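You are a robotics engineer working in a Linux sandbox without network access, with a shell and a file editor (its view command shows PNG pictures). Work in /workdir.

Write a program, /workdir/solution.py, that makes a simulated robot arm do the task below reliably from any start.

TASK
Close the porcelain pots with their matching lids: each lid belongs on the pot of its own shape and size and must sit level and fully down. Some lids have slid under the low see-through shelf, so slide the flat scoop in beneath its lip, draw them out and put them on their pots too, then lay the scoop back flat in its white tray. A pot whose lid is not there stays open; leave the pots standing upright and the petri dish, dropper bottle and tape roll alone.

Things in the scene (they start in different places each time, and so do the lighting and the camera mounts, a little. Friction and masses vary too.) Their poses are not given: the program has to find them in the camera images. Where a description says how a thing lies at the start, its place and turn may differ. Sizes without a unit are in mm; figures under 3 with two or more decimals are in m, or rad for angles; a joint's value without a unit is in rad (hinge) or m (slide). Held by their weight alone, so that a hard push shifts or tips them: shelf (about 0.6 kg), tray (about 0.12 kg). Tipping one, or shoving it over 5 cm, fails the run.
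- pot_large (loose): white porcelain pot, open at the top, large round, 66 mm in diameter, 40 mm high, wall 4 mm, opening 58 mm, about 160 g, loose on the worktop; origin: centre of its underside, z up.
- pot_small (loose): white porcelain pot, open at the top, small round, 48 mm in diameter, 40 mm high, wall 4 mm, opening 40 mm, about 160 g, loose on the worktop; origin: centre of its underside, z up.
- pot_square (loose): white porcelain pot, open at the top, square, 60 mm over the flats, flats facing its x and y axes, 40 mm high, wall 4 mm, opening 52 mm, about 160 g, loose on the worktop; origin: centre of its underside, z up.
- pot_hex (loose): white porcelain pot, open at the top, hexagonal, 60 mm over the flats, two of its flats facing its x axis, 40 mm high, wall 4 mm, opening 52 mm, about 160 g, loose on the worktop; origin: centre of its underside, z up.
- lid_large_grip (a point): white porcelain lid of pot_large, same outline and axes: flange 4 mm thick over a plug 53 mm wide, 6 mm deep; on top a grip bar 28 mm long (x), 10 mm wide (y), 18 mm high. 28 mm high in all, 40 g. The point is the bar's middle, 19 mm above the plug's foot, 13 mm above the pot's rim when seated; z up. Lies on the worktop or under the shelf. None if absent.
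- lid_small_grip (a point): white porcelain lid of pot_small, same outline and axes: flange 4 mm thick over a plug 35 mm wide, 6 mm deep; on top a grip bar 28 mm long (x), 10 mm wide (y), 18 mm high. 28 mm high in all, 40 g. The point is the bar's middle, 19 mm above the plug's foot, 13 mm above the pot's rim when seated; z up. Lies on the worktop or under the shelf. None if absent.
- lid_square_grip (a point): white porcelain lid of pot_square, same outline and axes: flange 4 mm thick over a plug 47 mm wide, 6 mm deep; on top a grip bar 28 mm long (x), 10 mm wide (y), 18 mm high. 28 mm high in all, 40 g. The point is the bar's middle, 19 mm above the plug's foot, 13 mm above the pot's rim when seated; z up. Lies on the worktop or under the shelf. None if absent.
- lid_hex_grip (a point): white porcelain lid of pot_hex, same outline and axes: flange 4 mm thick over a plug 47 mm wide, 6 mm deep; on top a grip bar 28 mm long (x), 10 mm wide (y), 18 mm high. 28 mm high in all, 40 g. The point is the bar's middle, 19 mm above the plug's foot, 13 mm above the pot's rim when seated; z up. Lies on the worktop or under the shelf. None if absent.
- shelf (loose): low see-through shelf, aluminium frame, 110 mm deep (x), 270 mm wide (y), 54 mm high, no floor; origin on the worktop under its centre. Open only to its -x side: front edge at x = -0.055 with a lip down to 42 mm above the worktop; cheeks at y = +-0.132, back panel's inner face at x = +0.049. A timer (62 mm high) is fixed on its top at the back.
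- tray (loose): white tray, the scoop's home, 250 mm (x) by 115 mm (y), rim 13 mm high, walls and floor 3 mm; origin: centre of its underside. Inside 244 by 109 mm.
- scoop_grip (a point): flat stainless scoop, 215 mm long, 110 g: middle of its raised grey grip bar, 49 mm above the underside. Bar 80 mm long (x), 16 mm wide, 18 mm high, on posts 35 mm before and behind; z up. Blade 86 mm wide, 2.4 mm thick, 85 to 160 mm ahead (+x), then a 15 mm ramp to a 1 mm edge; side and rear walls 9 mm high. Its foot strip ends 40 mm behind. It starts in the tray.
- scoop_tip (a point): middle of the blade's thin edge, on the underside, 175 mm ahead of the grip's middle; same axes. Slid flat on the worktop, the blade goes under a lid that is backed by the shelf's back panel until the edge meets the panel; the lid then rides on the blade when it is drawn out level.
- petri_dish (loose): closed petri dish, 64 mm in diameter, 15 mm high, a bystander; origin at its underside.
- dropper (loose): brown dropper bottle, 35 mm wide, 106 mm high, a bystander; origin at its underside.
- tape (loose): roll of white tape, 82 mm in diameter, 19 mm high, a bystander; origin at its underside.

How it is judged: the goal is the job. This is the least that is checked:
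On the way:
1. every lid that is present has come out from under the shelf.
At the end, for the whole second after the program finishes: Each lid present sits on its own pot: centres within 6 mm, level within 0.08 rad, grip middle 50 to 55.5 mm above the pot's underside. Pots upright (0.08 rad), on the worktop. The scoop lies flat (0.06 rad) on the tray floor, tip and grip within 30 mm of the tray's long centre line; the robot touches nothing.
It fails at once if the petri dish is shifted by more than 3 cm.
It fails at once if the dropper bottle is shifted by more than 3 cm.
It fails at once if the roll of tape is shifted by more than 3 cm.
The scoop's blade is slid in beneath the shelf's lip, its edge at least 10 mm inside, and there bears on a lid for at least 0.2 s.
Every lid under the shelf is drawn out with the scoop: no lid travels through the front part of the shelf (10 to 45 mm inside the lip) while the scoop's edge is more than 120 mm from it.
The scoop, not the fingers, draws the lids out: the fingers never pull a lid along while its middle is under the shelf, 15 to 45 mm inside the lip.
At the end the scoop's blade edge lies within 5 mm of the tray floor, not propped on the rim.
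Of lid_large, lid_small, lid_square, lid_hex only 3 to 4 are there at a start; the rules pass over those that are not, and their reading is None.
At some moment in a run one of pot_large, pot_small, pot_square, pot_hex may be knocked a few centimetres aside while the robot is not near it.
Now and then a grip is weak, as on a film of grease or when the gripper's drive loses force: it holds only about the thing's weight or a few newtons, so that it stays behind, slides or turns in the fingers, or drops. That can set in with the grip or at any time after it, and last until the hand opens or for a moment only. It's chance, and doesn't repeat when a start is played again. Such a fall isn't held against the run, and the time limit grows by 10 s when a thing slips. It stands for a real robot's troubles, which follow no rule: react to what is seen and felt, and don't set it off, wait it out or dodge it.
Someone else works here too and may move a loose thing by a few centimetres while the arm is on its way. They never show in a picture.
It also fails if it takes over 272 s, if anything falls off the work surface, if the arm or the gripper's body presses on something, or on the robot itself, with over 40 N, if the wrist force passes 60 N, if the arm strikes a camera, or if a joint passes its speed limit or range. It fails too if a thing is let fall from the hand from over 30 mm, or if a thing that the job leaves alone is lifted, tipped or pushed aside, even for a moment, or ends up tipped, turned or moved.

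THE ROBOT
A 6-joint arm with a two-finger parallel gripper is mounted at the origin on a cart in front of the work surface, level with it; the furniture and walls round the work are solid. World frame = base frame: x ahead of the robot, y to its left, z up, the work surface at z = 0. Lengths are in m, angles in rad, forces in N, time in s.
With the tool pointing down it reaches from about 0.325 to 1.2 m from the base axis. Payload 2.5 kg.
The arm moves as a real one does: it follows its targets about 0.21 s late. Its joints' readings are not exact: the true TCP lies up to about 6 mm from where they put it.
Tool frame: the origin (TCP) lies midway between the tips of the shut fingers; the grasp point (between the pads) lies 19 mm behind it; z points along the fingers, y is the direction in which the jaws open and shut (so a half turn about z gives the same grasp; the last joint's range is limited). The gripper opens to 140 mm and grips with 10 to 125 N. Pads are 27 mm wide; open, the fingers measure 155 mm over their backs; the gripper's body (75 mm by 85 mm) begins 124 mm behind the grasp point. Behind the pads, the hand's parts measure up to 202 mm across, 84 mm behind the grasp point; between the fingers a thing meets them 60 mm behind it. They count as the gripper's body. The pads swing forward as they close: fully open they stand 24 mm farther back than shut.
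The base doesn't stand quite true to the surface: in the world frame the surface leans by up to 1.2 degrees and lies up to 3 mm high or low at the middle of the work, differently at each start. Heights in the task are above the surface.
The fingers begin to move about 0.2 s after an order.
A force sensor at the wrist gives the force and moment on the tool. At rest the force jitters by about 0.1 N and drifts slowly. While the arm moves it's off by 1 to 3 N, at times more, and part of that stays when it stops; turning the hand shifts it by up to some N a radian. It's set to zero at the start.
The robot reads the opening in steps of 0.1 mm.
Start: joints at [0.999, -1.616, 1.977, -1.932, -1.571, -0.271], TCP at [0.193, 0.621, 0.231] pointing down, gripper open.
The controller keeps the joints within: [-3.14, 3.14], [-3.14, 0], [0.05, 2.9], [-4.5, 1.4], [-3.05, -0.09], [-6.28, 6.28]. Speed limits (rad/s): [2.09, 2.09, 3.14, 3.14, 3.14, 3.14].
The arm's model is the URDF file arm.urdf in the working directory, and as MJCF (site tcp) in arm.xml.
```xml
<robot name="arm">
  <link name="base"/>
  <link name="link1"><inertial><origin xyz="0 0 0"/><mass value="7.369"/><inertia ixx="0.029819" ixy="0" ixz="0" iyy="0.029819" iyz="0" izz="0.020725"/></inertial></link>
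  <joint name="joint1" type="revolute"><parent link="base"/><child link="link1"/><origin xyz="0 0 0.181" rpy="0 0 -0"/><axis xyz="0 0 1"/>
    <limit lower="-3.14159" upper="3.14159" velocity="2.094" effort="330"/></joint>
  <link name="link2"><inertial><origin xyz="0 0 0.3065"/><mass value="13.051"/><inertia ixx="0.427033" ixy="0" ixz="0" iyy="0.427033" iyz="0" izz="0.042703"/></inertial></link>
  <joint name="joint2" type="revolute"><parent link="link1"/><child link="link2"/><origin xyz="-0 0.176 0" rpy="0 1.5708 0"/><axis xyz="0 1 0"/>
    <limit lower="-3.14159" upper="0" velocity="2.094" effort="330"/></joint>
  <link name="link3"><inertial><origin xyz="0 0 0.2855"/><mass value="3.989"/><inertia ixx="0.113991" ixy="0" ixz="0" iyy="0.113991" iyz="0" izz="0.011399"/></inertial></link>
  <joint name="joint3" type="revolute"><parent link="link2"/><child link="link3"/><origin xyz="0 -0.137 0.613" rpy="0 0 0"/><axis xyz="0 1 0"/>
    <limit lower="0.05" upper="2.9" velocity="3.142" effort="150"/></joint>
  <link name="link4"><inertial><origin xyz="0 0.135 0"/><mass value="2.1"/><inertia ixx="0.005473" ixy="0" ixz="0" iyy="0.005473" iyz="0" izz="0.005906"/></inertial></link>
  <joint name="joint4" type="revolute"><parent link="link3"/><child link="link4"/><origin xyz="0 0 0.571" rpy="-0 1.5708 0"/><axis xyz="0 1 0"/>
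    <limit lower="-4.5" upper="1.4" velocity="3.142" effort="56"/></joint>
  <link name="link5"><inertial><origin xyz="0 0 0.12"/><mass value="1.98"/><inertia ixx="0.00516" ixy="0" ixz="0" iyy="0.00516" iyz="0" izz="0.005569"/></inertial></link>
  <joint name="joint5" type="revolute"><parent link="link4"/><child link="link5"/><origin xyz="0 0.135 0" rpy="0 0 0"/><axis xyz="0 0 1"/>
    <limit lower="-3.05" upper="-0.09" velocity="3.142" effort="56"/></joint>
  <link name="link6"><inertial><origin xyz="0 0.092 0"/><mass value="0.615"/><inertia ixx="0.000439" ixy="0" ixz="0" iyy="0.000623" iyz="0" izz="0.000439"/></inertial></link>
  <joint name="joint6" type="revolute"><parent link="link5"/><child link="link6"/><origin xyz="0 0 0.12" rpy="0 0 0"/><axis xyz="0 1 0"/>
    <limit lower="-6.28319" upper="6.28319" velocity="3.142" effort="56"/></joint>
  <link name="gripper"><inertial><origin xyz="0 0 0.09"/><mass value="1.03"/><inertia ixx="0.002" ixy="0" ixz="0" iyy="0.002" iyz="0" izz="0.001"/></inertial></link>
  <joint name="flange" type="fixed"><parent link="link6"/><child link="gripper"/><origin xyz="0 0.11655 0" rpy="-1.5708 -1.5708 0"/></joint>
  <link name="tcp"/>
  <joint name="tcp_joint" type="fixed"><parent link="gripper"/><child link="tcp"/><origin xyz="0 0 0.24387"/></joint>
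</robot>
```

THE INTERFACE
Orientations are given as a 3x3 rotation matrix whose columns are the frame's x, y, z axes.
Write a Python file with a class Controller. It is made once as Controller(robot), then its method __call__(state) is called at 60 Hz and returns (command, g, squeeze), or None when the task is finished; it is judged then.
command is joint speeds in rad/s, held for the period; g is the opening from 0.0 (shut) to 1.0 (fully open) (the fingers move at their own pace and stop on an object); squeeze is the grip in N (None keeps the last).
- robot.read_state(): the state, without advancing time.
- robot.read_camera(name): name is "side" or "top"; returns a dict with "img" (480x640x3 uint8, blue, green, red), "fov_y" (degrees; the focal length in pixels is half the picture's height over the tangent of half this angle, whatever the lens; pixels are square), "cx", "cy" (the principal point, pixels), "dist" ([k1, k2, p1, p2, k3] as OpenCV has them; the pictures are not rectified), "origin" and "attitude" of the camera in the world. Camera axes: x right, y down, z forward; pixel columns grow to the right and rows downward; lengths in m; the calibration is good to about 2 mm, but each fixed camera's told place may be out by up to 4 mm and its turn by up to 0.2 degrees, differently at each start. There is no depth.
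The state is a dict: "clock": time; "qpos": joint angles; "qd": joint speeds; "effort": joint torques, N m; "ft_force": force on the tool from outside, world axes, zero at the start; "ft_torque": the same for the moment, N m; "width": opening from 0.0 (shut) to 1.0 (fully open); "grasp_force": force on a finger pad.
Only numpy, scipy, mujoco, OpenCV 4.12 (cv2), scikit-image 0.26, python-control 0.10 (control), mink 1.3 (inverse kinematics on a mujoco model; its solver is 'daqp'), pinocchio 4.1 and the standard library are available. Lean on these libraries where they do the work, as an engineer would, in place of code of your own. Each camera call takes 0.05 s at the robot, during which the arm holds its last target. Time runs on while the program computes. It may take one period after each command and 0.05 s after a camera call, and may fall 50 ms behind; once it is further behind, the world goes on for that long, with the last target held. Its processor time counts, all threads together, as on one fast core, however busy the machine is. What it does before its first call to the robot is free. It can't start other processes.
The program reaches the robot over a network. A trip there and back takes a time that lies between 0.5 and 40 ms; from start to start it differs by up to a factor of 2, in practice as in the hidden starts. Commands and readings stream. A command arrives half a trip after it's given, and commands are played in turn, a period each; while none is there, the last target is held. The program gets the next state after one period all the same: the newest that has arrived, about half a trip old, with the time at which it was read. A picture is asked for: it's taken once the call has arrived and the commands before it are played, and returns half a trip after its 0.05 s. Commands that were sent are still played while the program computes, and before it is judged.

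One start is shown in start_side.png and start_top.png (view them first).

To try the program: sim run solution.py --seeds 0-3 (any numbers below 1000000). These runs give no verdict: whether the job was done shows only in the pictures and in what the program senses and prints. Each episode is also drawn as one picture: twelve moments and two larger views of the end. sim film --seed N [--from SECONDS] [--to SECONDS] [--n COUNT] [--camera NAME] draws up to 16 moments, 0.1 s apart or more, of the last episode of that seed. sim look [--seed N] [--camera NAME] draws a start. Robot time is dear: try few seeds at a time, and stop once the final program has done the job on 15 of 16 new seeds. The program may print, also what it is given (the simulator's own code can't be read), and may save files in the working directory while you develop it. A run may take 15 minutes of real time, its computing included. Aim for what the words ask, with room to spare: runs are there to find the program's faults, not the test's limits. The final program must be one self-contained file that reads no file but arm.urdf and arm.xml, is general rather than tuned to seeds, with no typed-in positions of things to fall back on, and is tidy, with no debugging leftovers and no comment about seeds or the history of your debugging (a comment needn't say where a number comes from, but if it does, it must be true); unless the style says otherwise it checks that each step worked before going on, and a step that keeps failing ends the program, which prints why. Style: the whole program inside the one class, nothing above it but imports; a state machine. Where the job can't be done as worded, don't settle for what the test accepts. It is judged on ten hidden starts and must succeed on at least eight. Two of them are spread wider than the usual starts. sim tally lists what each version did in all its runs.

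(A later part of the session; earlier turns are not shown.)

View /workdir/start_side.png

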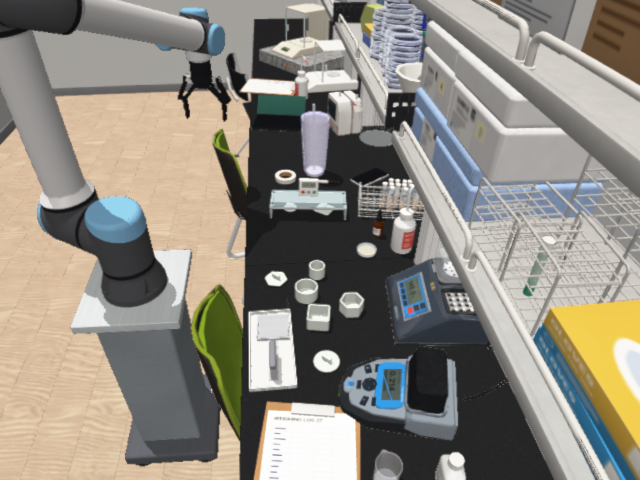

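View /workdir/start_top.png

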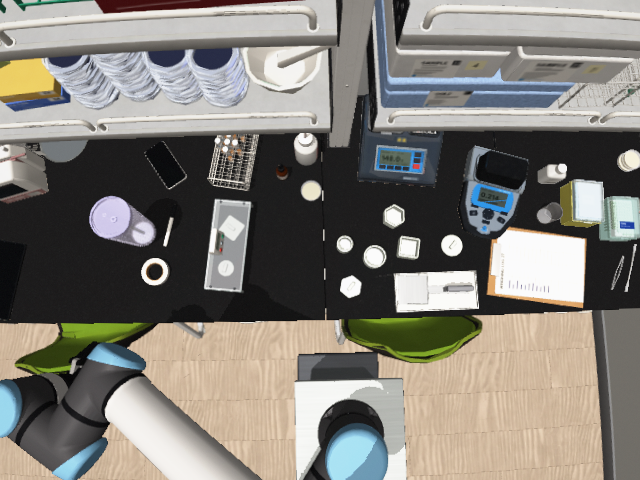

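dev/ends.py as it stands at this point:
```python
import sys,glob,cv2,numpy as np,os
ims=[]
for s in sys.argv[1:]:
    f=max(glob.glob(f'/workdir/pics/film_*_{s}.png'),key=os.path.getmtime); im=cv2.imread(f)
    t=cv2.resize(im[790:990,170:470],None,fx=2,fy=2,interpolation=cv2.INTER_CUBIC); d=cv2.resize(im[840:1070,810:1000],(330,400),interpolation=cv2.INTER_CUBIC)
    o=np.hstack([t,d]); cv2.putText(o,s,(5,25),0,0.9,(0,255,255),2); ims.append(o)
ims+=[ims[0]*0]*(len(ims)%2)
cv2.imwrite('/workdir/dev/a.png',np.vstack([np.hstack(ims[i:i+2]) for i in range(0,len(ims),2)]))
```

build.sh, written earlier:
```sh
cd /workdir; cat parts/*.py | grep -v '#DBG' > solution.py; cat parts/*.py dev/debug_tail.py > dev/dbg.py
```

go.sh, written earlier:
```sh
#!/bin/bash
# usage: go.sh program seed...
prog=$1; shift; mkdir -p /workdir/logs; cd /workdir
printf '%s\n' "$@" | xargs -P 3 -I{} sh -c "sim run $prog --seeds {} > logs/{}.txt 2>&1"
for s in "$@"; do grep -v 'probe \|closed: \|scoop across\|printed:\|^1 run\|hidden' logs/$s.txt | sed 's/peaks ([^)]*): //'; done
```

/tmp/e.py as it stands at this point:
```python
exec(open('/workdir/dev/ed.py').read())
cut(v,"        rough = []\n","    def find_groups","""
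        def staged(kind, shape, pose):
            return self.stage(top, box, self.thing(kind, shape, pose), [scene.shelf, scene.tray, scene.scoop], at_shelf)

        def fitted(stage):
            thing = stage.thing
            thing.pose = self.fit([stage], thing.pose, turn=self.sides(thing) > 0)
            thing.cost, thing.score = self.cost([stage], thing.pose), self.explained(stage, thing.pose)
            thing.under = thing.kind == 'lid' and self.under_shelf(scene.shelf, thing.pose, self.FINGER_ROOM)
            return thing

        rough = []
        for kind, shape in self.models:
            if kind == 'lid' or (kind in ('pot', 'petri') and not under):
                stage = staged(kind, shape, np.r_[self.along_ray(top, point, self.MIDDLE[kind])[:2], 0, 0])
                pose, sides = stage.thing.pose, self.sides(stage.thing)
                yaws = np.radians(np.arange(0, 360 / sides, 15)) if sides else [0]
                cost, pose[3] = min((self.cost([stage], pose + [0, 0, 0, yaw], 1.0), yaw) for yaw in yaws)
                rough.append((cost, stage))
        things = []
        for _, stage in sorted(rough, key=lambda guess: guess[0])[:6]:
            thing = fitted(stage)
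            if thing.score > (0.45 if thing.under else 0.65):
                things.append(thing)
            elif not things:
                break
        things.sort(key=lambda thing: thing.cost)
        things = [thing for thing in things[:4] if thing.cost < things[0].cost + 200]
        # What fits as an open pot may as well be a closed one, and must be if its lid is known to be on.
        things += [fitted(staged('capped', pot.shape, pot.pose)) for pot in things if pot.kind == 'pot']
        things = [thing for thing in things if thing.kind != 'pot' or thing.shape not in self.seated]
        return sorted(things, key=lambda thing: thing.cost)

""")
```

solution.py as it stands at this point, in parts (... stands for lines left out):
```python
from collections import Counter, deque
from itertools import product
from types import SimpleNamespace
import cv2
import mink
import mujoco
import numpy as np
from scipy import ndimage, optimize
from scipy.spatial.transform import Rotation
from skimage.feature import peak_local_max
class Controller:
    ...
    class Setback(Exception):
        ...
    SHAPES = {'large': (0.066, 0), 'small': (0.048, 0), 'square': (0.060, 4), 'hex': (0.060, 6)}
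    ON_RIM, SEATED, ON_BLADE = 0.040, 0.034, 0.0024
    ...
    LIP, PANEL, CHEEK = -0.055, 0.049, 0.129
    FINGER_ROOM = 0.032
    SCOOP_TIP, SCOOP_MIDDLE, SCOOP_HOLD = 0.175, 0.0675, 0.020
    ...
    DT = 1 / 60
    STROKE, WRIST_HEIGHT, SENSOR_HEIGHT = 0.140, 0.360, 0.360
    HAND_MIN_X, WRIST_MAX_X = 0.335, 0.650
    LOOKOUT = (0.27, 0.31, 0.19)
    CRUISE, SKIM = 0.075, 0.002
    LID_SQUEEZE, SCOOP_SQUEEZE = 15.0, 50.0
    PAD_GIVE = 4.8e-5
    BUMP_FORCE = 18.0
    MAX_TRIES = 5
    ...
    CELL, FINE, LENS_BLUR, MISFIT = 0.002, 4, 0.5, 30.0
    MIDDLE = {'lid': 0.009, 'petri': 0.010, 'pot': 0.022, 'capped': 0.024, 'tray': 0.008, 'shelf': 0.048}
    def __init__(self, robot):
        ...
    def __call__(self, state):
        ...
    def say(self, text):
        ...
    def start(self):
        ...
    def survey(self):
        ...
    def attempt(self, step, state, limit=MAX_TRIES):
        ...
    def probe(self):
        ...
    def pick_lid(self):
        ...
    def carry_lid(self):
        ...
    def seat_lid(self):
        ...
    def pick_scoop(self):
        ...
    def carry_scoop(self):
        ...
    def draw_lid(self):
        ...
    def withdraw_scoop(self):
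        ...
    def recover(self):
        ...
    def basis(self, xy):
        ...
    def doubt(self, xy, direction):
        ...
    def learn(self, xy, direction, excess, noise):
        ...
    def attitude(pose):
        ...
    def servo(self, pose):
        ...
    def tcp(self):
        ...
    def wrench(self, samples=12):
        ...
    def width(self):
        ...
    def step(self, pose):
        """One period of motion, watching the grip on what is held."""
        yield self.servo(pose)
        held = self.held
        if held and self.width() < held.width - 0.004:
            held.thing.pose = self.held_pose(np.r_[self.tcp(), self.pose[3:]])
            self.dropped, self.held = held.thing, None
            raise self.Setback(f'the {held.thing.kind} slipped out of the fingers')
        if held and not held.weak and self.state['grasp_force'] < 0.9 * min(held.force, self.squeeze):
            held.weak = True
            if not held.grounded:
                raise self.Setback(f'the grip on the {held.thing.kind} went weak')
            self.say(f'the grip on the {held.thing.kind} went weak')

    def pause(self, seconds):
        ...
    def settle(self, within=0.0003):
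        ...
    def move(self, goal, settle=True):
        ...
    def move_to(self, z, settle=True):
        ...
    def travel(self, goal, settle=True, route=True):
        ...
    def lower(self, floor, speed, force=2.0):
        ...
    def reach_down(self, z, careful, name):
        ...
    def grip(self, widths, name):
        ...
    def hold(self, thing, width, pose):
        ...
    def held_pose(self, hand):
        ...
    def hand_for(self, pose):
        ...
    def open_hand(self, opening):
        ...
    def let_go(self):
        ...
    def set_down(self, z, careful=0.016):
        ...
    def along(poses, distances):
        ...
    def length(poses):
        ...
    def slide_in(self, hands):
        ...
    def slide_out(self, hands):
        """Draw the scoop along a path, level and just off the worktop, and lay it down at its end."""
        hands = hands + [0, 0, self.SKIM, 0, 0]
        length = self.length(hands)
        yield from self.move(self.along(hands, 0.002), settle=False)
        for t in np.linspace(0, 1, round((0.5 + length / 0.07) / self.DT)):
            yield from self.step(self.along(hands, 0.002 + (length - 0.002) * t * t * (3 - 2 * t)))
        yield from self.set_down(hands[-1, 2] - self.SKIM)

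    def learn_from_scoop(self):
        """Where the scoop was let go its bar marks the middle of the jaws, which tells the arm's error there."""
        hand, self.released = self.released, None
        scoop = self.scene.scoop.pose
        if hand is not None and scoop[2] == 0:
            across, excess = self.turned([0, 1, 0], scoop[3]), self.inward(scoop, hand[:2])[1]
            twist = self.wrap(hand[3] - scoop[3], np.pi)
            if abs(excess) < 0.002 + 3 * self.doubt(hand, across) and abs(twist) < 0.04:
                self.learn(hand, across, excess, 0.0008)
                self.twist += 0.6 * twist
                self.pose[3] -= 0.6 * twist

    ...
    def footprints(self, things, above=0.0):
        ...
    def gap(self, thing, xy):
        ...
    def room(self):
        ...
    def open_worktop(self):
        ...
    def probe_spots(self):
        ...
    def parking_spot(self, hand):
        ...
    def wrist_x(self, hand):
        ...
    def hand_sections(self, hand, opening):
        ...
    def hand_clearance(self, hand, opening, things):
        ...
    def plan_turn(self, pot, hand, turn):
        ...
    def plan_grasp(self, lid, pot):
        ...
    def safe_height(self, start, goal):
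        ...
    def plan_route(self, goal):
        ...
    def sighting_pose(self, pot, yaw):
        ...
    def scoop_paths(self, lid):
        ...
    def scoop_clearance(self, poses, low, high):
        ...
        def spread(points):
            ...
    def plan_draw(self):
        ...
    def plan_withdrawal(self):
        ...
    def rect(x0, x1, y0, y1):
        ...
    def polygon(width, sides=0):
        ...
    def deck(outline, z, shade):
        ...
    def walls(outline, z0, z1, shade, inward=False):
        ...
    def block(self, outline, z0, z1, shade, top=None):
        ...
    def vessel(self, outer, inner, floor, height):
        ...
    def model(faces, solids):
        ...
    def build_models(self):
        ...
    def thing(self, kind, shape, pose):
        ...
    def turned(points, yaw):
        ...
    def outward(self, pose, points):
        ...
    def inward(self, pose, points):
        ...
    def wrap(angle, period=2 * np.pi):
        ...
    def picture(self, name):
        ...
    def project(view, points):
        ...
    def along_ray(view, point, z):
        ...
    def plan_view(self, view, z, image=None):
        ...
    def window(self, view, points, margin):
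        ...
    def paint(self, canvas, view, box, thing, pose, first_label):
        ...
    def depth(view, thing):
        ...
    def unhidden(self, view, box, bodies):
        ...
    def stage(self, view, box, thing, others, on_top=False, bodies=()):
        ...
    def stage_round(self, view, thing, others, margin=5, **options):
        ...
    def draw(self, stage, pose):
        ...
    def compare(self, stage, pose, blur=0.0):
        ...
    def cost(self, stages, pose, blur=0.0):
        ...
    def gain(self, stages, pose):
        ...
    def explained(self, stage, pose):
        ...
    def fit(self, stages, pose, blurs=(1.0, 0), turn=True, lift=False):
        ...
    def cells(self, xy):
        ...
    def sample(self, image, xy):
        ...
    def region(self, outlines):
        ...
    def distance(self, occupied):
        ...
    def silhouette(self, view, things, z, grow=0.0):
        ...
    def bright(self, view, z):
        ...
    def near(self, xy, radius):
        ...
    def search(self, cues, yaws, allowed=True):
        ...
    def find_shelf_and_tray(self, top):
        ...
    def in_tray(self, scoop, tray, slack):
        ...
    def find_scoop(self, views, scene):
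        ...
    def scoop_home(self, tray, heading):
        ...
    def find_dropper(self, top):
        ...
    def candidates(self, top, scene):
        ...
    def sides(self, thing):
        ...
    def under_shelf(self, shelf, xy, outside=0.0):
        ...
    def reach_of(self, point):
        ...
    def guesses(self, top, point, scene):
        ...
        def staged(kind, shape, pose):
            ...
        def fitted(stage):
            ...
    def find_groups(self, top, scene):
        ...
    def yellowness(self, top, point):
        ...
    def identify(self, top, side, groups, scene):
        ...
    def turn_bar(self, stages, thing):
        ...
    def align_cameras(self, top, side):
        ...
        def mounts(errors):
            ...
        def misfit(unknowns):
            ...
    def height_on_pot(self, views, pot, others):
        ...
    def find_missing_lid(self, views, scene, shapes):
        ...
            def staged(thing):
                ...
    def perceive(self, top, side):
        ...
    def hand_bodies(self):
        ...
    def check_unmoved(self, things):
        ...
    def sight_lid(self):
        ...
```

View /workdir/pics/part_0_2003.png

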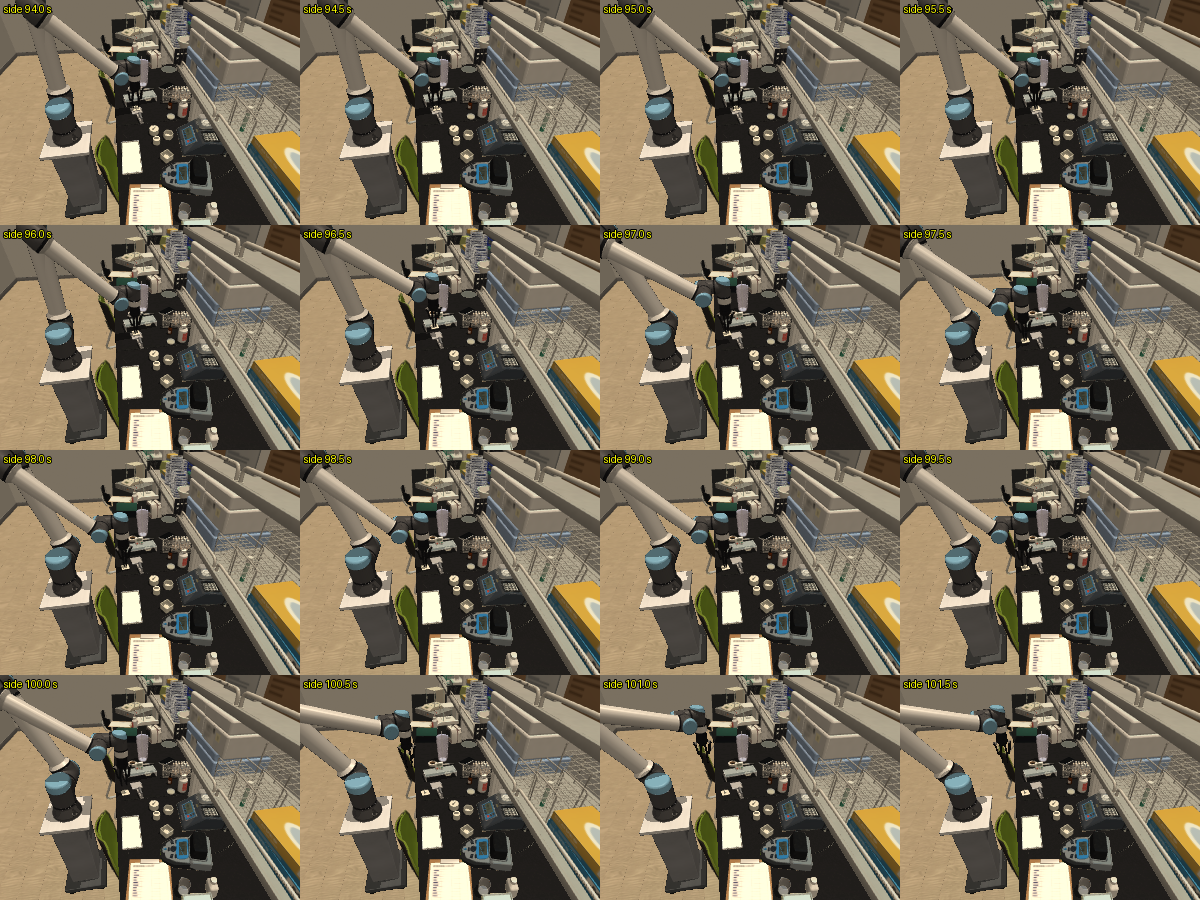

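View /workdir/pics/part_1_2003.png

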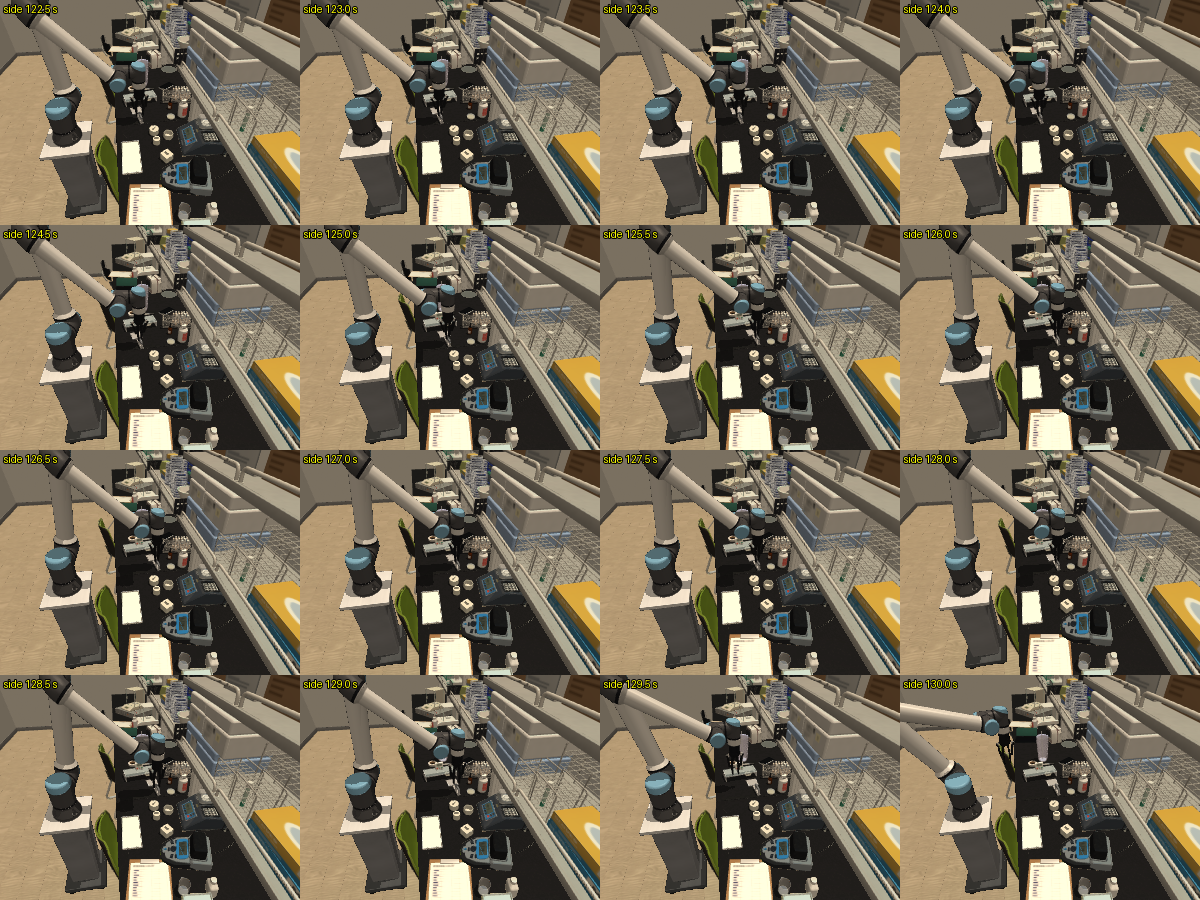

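```bash
cd /workdir && cat > /tmp/e.py <<'E'
exec(open('/workdir/dev/ed.py').read())
cut(m,"        hands = hands + [0, 0, self.SKIM, 0, 0]\n","    def learn_from_scoop","""        # The hand only goes down by feel, for the scoop may have slid lower in the fingers.
        raised = hands + [0, 0, max(self.SKIM, self.pose[2] + 0.001 - hands[0, 2]), 0, 0]
        length = self.length(hands)
        yield from self.move(self.along(raised, 0.002), settle=False)
        for t in np.linspace(0, 1, round((0.5 + length / 0.07) / self.DT)):
            yield from self.step(self.along(raised, 0.002 + (length - 0.002) * t * t * (3 - 2 * t)))
        yield from self.set_down(hands[-1, 2])

""")
E
python /tmp/e.py; sh dev/build.sh; cat > dev/t18.py <<'E'
exec(open('dev/t1.py').read().split("def one")[0])
def one(s):
    c,top,side=load(s); sc=c.scene; c.pose=np.array([.27,.31,.19,1.27,0]); c.say=lambda t:None; rng=np.random.default_rng(s); out=[]
    for l in sc.lids: sc.things.remove(l)
    hid=list(sc.hidden); sh=sc.shelf.pose
    for l in hid:
        home=l.pose.copy(); x,y=c.inward(sh,home[:2]); r=c.SHAPES[l.shape][0]/2
        for dy in (-0.03,0.03):
            l.pose[:2]=c.outward(sh,[x,np.clip(y+dy,-.128+r,.128-r)]); sc.hidden=[l]
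            others=[o for o in hid if o is not l]
            for o in others: sc.things.remove(o)
            out.append((c.plan_draw() is not None,s,l.shape,round(y*1e3),dy,l.pose[:2].round(3).tolist(),round(np.degrees(sh[3]))))
            sc.things+=others
        l.pose=home
    return out,sh,[p.pose[:2] for p in sc.pots.values()]
from multiprocessing import Pool
R=Pool(4).map(one,range(72)); A=[a for r in R for a in r[0]]
print(len(A),sum(a[0] for a in A)); [print(a) for a in A if not a[0]]
print(np.percentile([r[1]*[1,1,1,57.3] for r in R],[0,5,50,95,100],axis=0).round(3)); print(np.percentile([p for r in R for p in r[2]],[0,5,50,95,100],axis=0).round(3))
E
OMP_NUM_THREADS=1 python dev/t18.py
```

```text
238 237
(False, 38, 'hex', -67, -0.03, [0.662, 0.235], 92)
[[ 0.476  0.222  0.    81.353]
 [ 0.495  0.24   0.    82.079]
 [ 0.545  0.34   0.    88.054]
 [ 0.565  0.379  0.    97.688]
 [ 0.57   0.46   0.    98.412]]
[[ 0.405 -0.339]
 [ 0.486 -0.279]
 [ 0.597 -0.129]
 [ 0.669  0.001]
 [ 0.688  0.021]]
```

```bash
cd /workdir && awk 'length>120{print FILENAME": "FNR": "length}' solution.py; md5sum solution.py; dev/go.sh solution.py 3001 3002 3003 3004 && python dev/ends.py 3001 3002 3003 3004
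```

View /workdir/dev/a.png

```text
9c30bb576bcca3719da24764b80d5fd4  solution.py
seed 3001: ran (144.81 s, 10.68 s of it while the program computed)
  {'wrist_N': 11.84, 'joint_speed': 0.74}; upsets: ['pot_large knocked at 51.3 s']
    [  29.8 s] the grip on the small lid is weak; gripping anew
    [  37.5 s] the small lid rests -0.1 mm from fully down
    [  81.3 s] the grip on the hex lid is weak; gripping anew
    [  89.4 s] the hex lid rests +0.0 mm from fully down
    [ 125.1 s] the square lid rests -0.4 mm from fully down
    [ 142.5 s] finished: every lid is on its pot and the scoop is in its tray
seed 3001 drawn, picture: /workdir/pics/film_115_3001.png
seed 3002: ran (158.89 s, 11.82 s of it while the program computed)
  {'wrist_N': 13.87, 'joint_speed': 0.79}; upsets: ['pot_square knocked at 9.6 s']
    [  29.0 s] the grip on the large lid is weak; gripping anew
    [  34.5 s] the grip on the lid went weak
    [  51.9 s] the small lid rests -0.3 mm from fully down
    [  61.8 s] the grip on the scoop is weak; gripping anew
    [ 103.3 s] the square lid rests +0.1 mm from fully down
    [ 138.9 s] the hex lid rests -0.2 mm from fully down
    [ 156.7 s] finished: every lid is on its pot and the scoop is in its tray
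seed 3002 drawn, picture: /workdir/pics/film_116_3002.png
seed 3003: ran (138.0 s, 10.14 s of it while the program computed)
  {'wrist_N': 13.25, 'joint_speed': 0.79}; upsets: ['pot_hex knocked at 47.2 s']
    [  36.4 s] the small lid rests +0.2 mm from fully down
    [  47.5 s] setback: the pot is no longer where it was
    [  66.0 s] the square lid rests +0.2 mm from fully down
    [ 117.6 s] the hex lid rests -0.3 mm from fully down
    [ 135.7 s] finished: every lid is on its pot and the scoop is in its tray
seed 3003 drawn, picture: /workdir/pics/film_117_3003.png
seed 3004: ran (158.74 s, 12.21 s of it while the program computed)
  {'wrist_N': 18.39, 'joint_speed': 0.79}; upsets: ['pot_small knocked at 53.1 s']
    [  36.1 s] the hex lid rests +0.1 mm from fully down
    [  51.4 s] the square lid rests +0.3 mm from fully down
    [ 102.2 s] the large lid rests -0.3 mm from fully down
    [ 138.3 s] the small lid rests -0.2 mm from fully down
    [ 156.4 s] finished: every lid is on its pot and the scoop is in its tray
seed 3004 drawn, picture: /workdir/pics/film_118_3004.png
```

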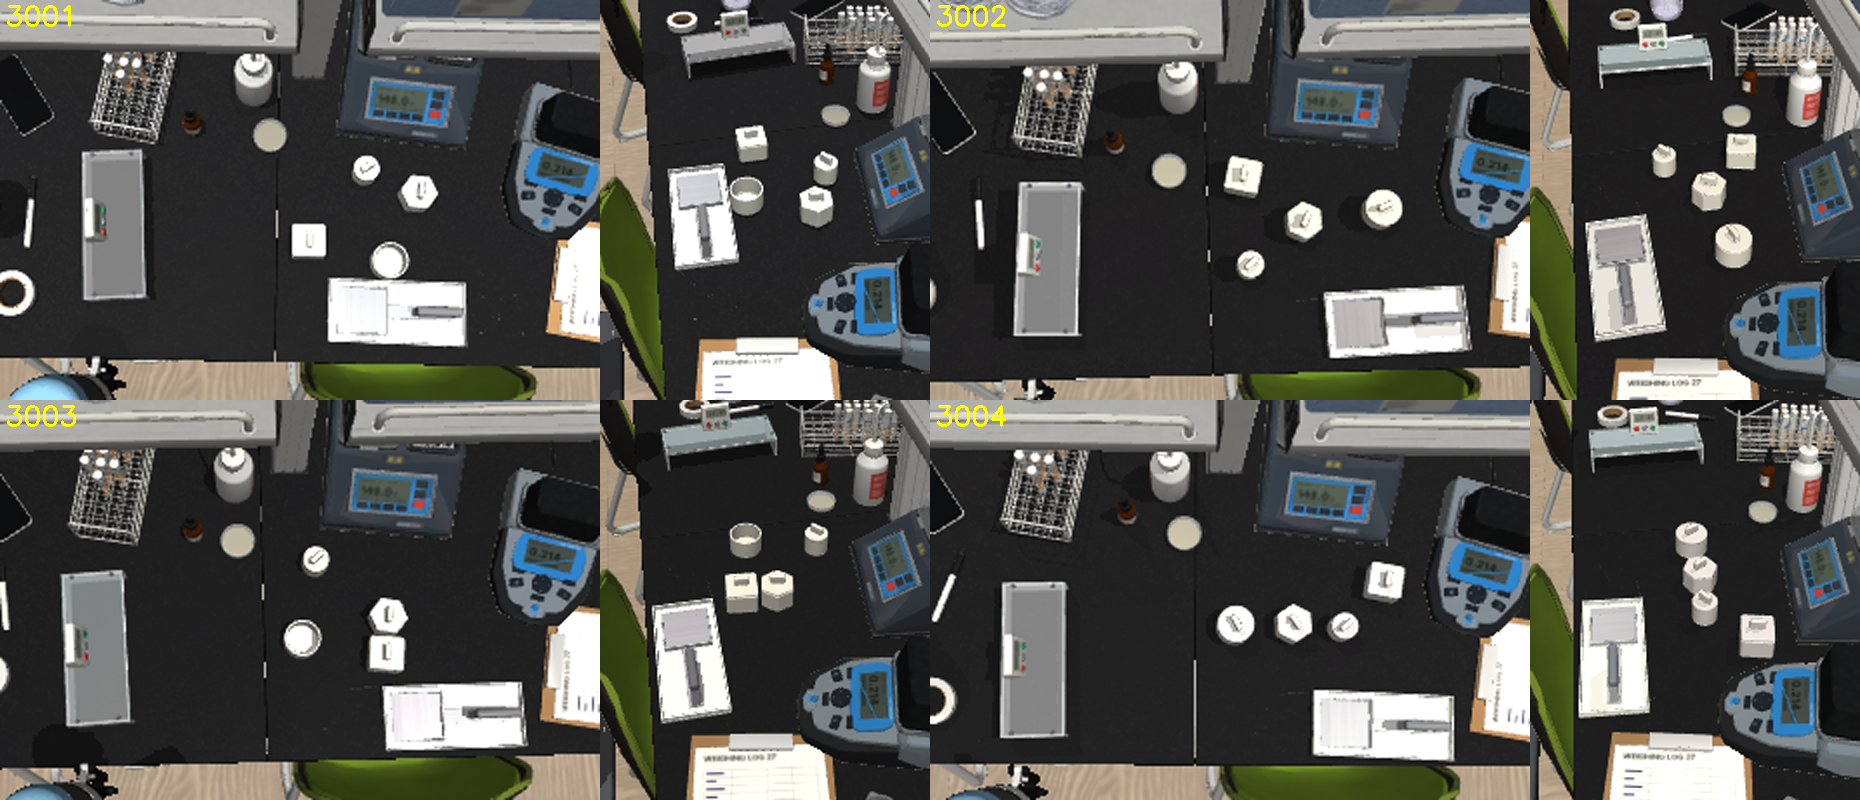

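```bash
cd /workdir && dev/go.sh solution.py 3005 3006 3007 3008 && python dev/ends.py 3005 3006 3007 3008
```

View /workdir/dev/a.png

```text
seed 3005: ran (156.6 s, 11.95 s of it while the program computed)
  {'wrist_N': 14.75, 'joint_speed': 0.75}; upsets: ['lid_hex was moved 35 mm at 15.2 s', 'pot_hex knocked at 21.3 s']
    [  16.1 s] setback: the lid is no longer where it was
    [  50.2 s] the hex lid rests -0.1 mm from fully down
    [ 101.2 s] the small lid rests -0.1 mm from fully down
    [ 136.9 s] the large lid rests -0.2 mm from fully down
    [ 154.2 s] finished: every lid is on its pot and the scoop is in its tray
seed 3005 drawn, picture: /workdir/pics/film_121_3005.png
seed 3006: ran (174.62 s, 14.03 s of it while the program computed)
  {'wrist_N': 13.76, 'joint_speed': 0.78}; upsets: ['lid_hex was moved 27 mm at 15.6 s', 'pot_large knocked at 19.9 s']
    [  16.4 s] setback: the lid is no longer where it was
    [  49.2 s] the large lid rests +0.2 mm from fully down
    [  64.4 s] the hex lid rests +0.1 mm from fully down
    [  75.0 s] the grip on the scoop is weak; gripping anew
    [ 117.1 s] the small lid rests -0.2 mm from fully down
    [ 153.3 s] the square lid rests -0.1 mm from fully down
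    [ 162.7 s] the grip on the scoop is weak; gripping anew
    [ 172.3 s] finished: every lid is on its pot and the scoop is in its tray
seed 3006 drawn, picture: /workdir/pics/film_119_3006.png
seed 3007: ran (156.99 s, 11.68 s of it while the program computed)
  {'wrist_N': 14.72, 'joint_speed': 0.78}; upsets: ['lid_square was moved 22 mm at 14.9 s', 'pot_hex knocked at 49.7 s']
    [  35.3 s] the square lid rests +0.2 mm from fully down
    [  88.0 s] the hex lid rests -0.1 mm from fully down
    [ 100.2 s] the grip on the scoop went weak
    [ 100.2 s] the scoop did not get as far as the back panel
    [ 136.9 s] the small lid rests -0.2 mm from fully down
    [ 154.7 s] finished: every lid is on its pot and the scoop is in its tray
seed 3007 drawn, picture: /workdir/pics/film_120_3007.png
seed 3008: ran (170.6 s, 13.3 s of it while the program computed)
  {'wrist_N': 14.16, 'joint_speed': 0.78}; upsets: ['lid_square was moved 26 mm at 10.6 s']
    [  30.2 s] setback: the grip on the lid went weak
    [  49.2 s] the large lid rests -0.1 mm from fully down
    [  64.0 s] the hex lid rests +0.3 mm from fully down
    [ 115.1 s] the small lid rests -0.1 mm from fully down
    [ 150.6 s] the square lid rests -0.3 mm from fully down
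    [ 168.3 s] finished: every lid is on its pot and the scoop is in its tray
seed 3008 drawn, picture: /workdir/pics/film_122_3008.png
```

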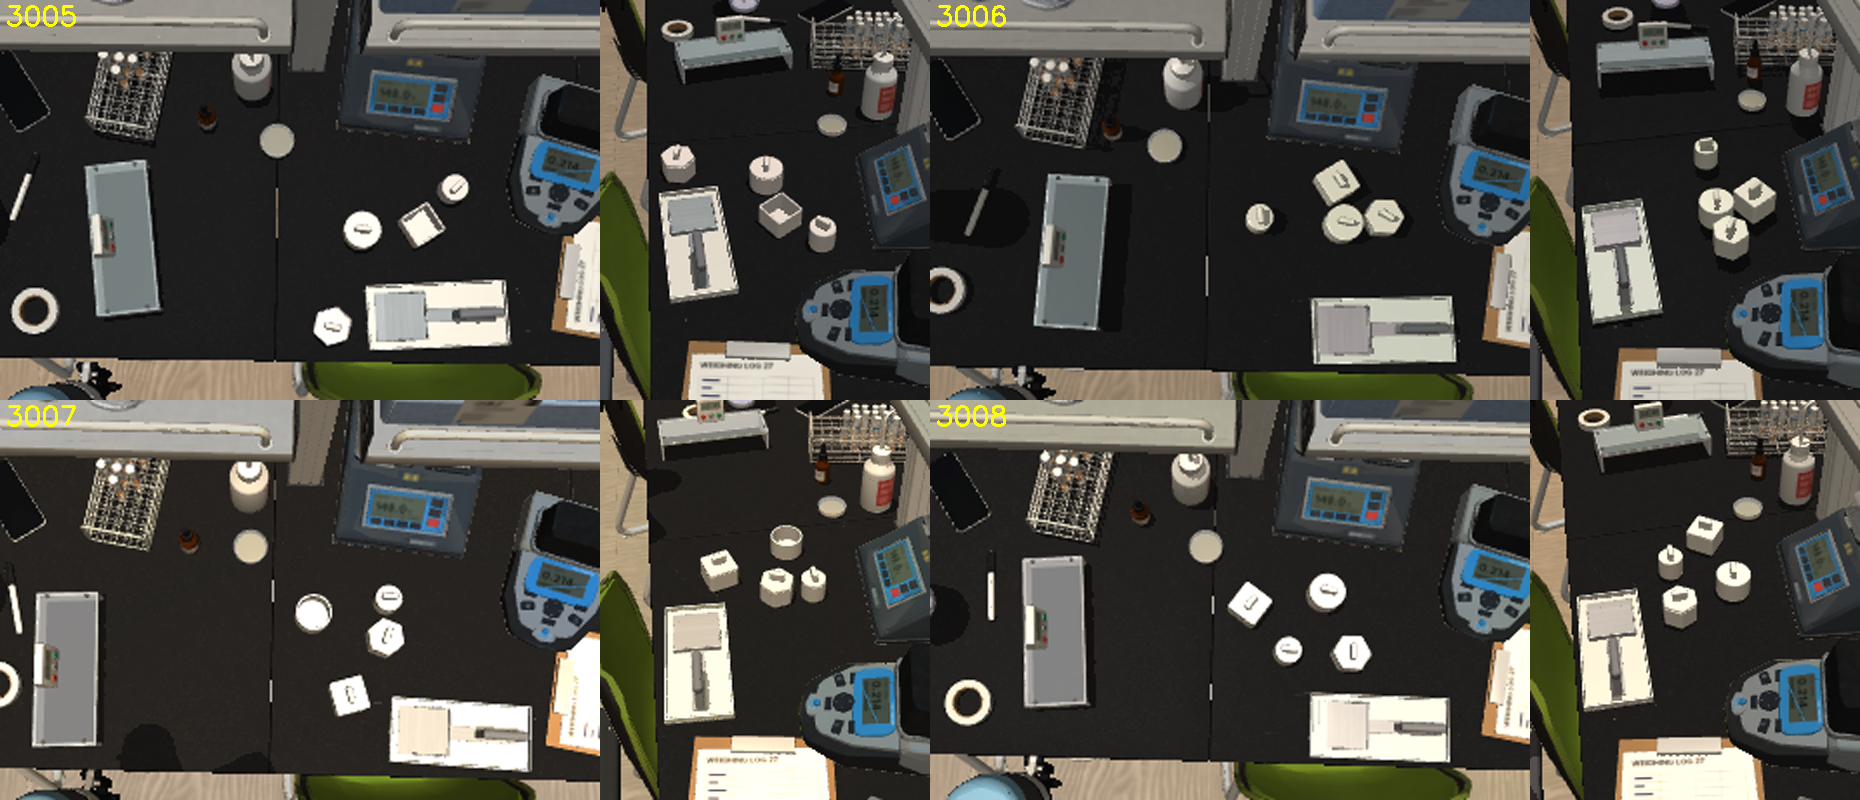

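```bash
cd /workdir && dev/go.sh solution.py 3009 3010 3011 3012 && python dev/ends.py 3009 3010 3011 3012
```

View /workdir/dev/a.png

```text
seed 3009: ran (145.31 s, 10.62 s of it while the program computed)
  {'wrist_N': 12.39, 'joint_speed': 0.76}; upsets: ['lid_square was moved 21 mm at 3.3 s', 'pot_large knocked at 53.5 s']
    [  36.6 s] the large lid rests -0.2 mm from fully down
    [  80.9 s] the grip on the square lid is weak; gripping anew
    [  89.2 s] the square lid rests -0.1 mm from fully down
    [ 125.1 s] the hex lid rests -0.1 mm from fully down
    [ 143.1 s] finished: every lid is on its pot and the scoop is in its tray
seed 3009 drawn, picture: /workdir/pics/film_123_3009.png
seed 3010: ran (184.0 s, 14.72 s of it while the program computed)
  {'wrist_N': 15.26, 'joint_speed': 0.78}; upsets: ['lid_square was moved 18 mm at 3.5 s', 'pot_hex knocked at 21.4 s']
    [  31.8 s] setback: the grip on the lid went weak
    [  50.1 s] the small lid rests +0.1 mm from fully down
    [  64.9 s] the large lid rests +0.2 mm from fully down
    [ 114.8 s] the square lid rests +0.0 mm from fully down
    [ 150.4 s] the hex lid rests -0.1 mm from fully down
    [ 161.0 s] setback: the grip on the scoop went weak
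    [ 181.6 s] finished: every lid is on its pot and the scoop is in its tray
seed 3010 drawn, picture: /workdir/pics/film_124_3010.png
seed 3011: ran (123.18 s, 9.8 s of it while the program computed)
  {'wrist_N': 13.61, 'joint_speed': 0.79}; upsets: ['lid_square was moved 27 mm at 14.6 s']
    [  35.5 s] the square lid rests +0.4 mm from fully down
    [  51.7 s] the large lid rests -0.1 mm from fully down
    [ 103.0 s] the small lid rests -0.4 mm from fully down
    [ 120.8 s] finished: every lid is on its pot and the scoop is in its tray
seed 3011 drawn, picture: /workdir/pics/film_125_3011.png
seed 3012: ran (155.55 s, 11.88 s of it while the program computed)
  {'wrist_N': 11.84, 'joint_speed': 0.74}; upsets: ['pot_small knocked at 22.6 s']
    [  35.3 s] the hex lid rests -0.1 mm from fully down
    [  86.8 s] the square lid rests -0.2 mm from fully down
    [ 135.6 s] the large lid rests -0.1 mm from fully down
    [ 153.2 s] finished: every lid is on its pot and the scoop is in its tray
seed 3012 drawn, picture: /workdir/pics/film_126_3012.png
```

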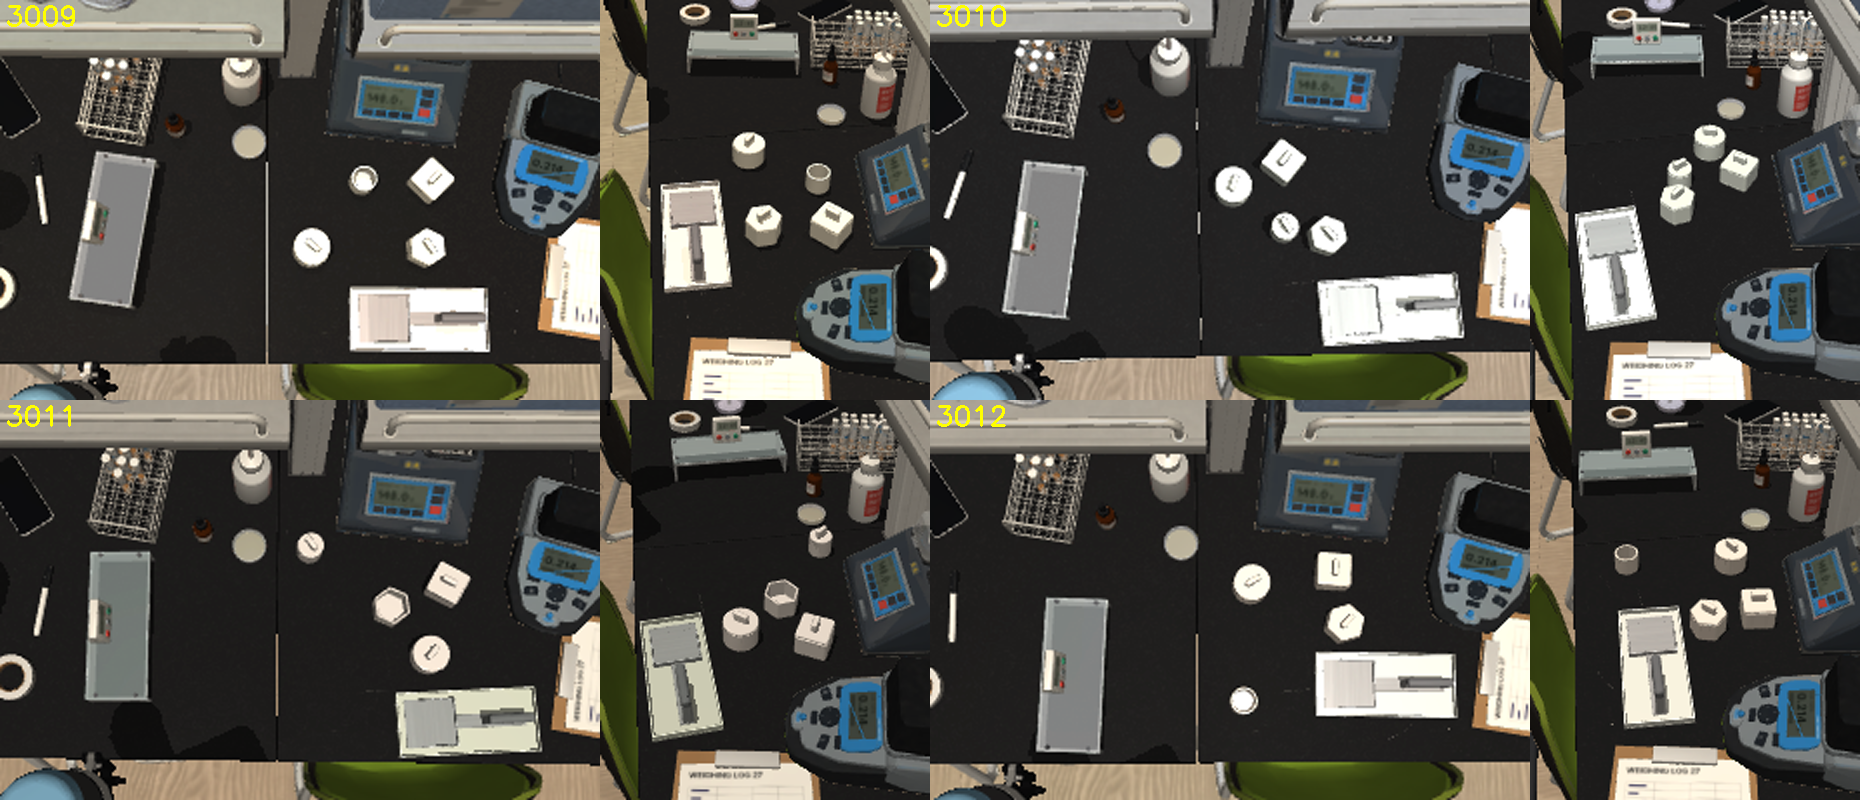

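```bash
cd /workdir && dev/go.sh solution.py 3013 3014 3015 3016 && python dev/ends.py 3013 3014 3015 3016; sim tally | tail -9; md5sum solution.py
```

View /workdir/dev/a.png

```text
seed 3013: ran (118.6 s, 9.27 s of it while the program computed)
  {'wrist_N': 16.24, 'joint_speed': 0.75}; upsets: ['pot_hex knocked at 36.7 s']
    [  35.7 s] the square lid rests -0.1 mm from fully down
    [  50.3 s] the large lid rests +0.0 mm from fully down
    [  99.5 s] the small lid rests -0.3 mm from fully down
    [ 116.2 s] finished: every lid is on its pot and the scoop is in its tray
seed 3013 drawn, picture: /workdir/pics/film_127_3013.png
seed 3014: ran (168.99 s, 13.46 s of it while the program computed)
  {'wrist_N': 14.99, 'joint_speed': 0.76}; upsets: ['lid_square was moved 22 mm at 5.0 s']
    [  11.8 s] setback: the lid is no longer where it was
    [  44.4 s] the small lid rests +0.1 mm from fully down
    [  60.0 s] the hex lid rests -0.1 mm from fully down
    [ 112.4 s] the large lid rests -0.0 mm from fully down
    [ 148.2 s] the square lid rests -0.3 mm from fully down
    [ 166.6 s] finished: every lid is on its pot and the scoop is in its tray
seed 3014 drawn, picture: /workdir/pics/film_129_3014.png
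seed 3015: ran (159.43 s, 12.32 s of it while the program computed)
  {'wrist_N': 13.28, 'joint_speed': 0.77}; upsets: ['lid_square was moved 17 mm at 3.4 s', 'pot_large knocked at 44.5 s']
    [  36.6 s] the large lid rests -0.1 mm from fully down
    [  51.4 s] the small lid rests +0.2 mm from fully down
    [ 101.9 s] the square lid rests -0.2 mm from fully down
    [ 110.7 s] the grip on the scoop is weak; gripping anew
    [ 139.2 s] the hex lid rests +0.0 mm from fully down
    [ 157.1 s] finished: every lid is on its pot and the scoop is in its tray
seed 3015 drawn, picture: /workdir/pics/film_128_3015.png
seed 3016: ran (146.23 s, 11.83 s of it while the program computed)
  {'wrist_N': 15.91, 'joint_speed': 0.78}; upsets: ['lid_square was moved 30 mm at 3.5 s', 'pot_large knocked at 42.4 s']
    [  37.1 s] the large lid rests +0.0 mm from fully down
    [  62.1 s] the grip on the scoop is weak; gripping anew
    [  89.6 s] the square lid rests -0.1 mm from fully down
    [ 125.6 s] the small lid rests -0.3 mm from fully down
    [ 143.9 s] finished: every lid is on its pot and the scoop is in its tray
seed 3016 drawn, picture: /workdir/pics/film_130_3016.png
version 10, dev/askew.py: 1 runs, on seeds 7; peak wrist force 14 N, highest fall 0 mm, largest shift of a thing to be left alone 0 mm
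version 11, dev/dbg.py: 6 runs, on seeds 12,20,25,31,38,56; peak wrist force 16 N, highest fall 2 mm, largest shift of a thing to be left alone 4 mm
version 12, dev/dbg.py: 1 runs, on seeds 20; peak wrist force 14 N, highest fall 0 mm, largest shift of a thing to be left alone 0 mm
version 13, dev/dbg.py: 3 runs, on seeds 20,40,47; peak wrist force 15 N, highest fall 0 mm, largest shift of a thing to be left alone 0 mm
version 14, dev/dbg.py: 4 runs, on seeds 30,51,61,70; peak wrist force 18 N, highest fall 0 mm, largest shift of a thing to be left alone 1 mm
version 15, solution.py: 8 runs, on seeds 1001-1008; peak wrist force 17 N, highest fall 2 mm, largest shift of a thing to be left alone 0 mm
version 16, dev/short.py: 1 runs, on seeds 1007; peak wrist force 17 N, highest fall 0 mm, largest shift of a thing to be left alone 0 mm
version 17, solution.py: 6 runs, on seeds 1007,2001-2005; peak wrist force 43 N, highest fall 0 mm, largest shift of a thing to be left alone 0 mm
version 18, solution.py as it stands: 16 runs, on seeds 3001-3016; peak wrist force 18 N, highest fall 3 mm, largest shift of a thing to be left alone 0 mm
9c30bb576bcca3719da24764b80d5fd4  solution.py
```

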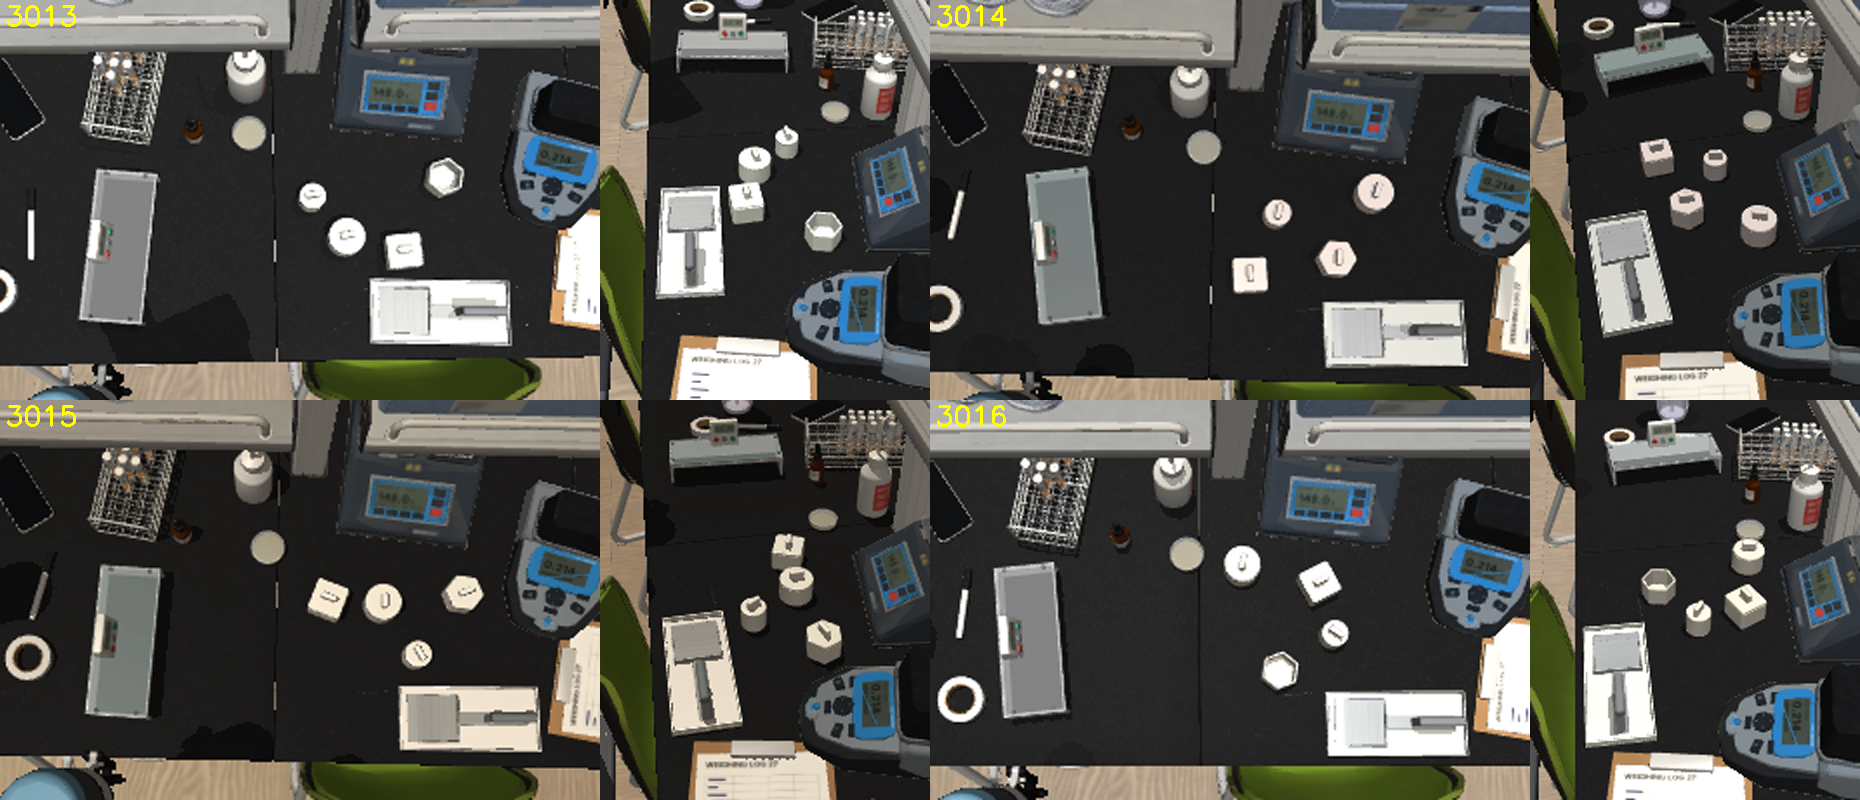

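```bash
cd /workdir && L=$(ls logs/30[01][0-9].txt); echo runs $(echo $L | wc -w); echo knocked $(grep -l "knocked" $L | wc -l) moved $(grep -l "was moved" $L | wc -l) weak $(cat $L | grep -c "weak") in $(grep -l weak $L | wc -l) slipped $(cat $L | grep -c "slipped out"); grep -ho "rests [-+0-9.]*" $L | sort -k2 -g | sed -n '1p;$p'; grep -h "ran (" $L | awk '{print $4}' | tr -d '(' | sort -g | sed -n '1p;$p'; grep -h "\[   1\.[0-9] s\]" $L | grep -o "under the shelf: [0-9]" | sort | uniq -c; grep -n -i "seed\|dbg\|debug\|open(\|pickle" solution.py; head -14 solution.py; wc -l solution.py
```

```text
runs 16
knocked 13 moved 10 weak 14 in 9 slipped 0
rests -0.4
rests +0.4
118.6
184.0
      3 under the shelf: 1
     13 under the shelf: 2
from collections import Counter, deque
from itertools import product
from types import SimpleNamespace

import cv2
import mink
import mujoco
import numpy as np
from scipy import ndimage, optimize
from scipy.spatial.transform import Rotation
from skimage.feature import peak_local_max


class Controller:
1474 solution.py
```

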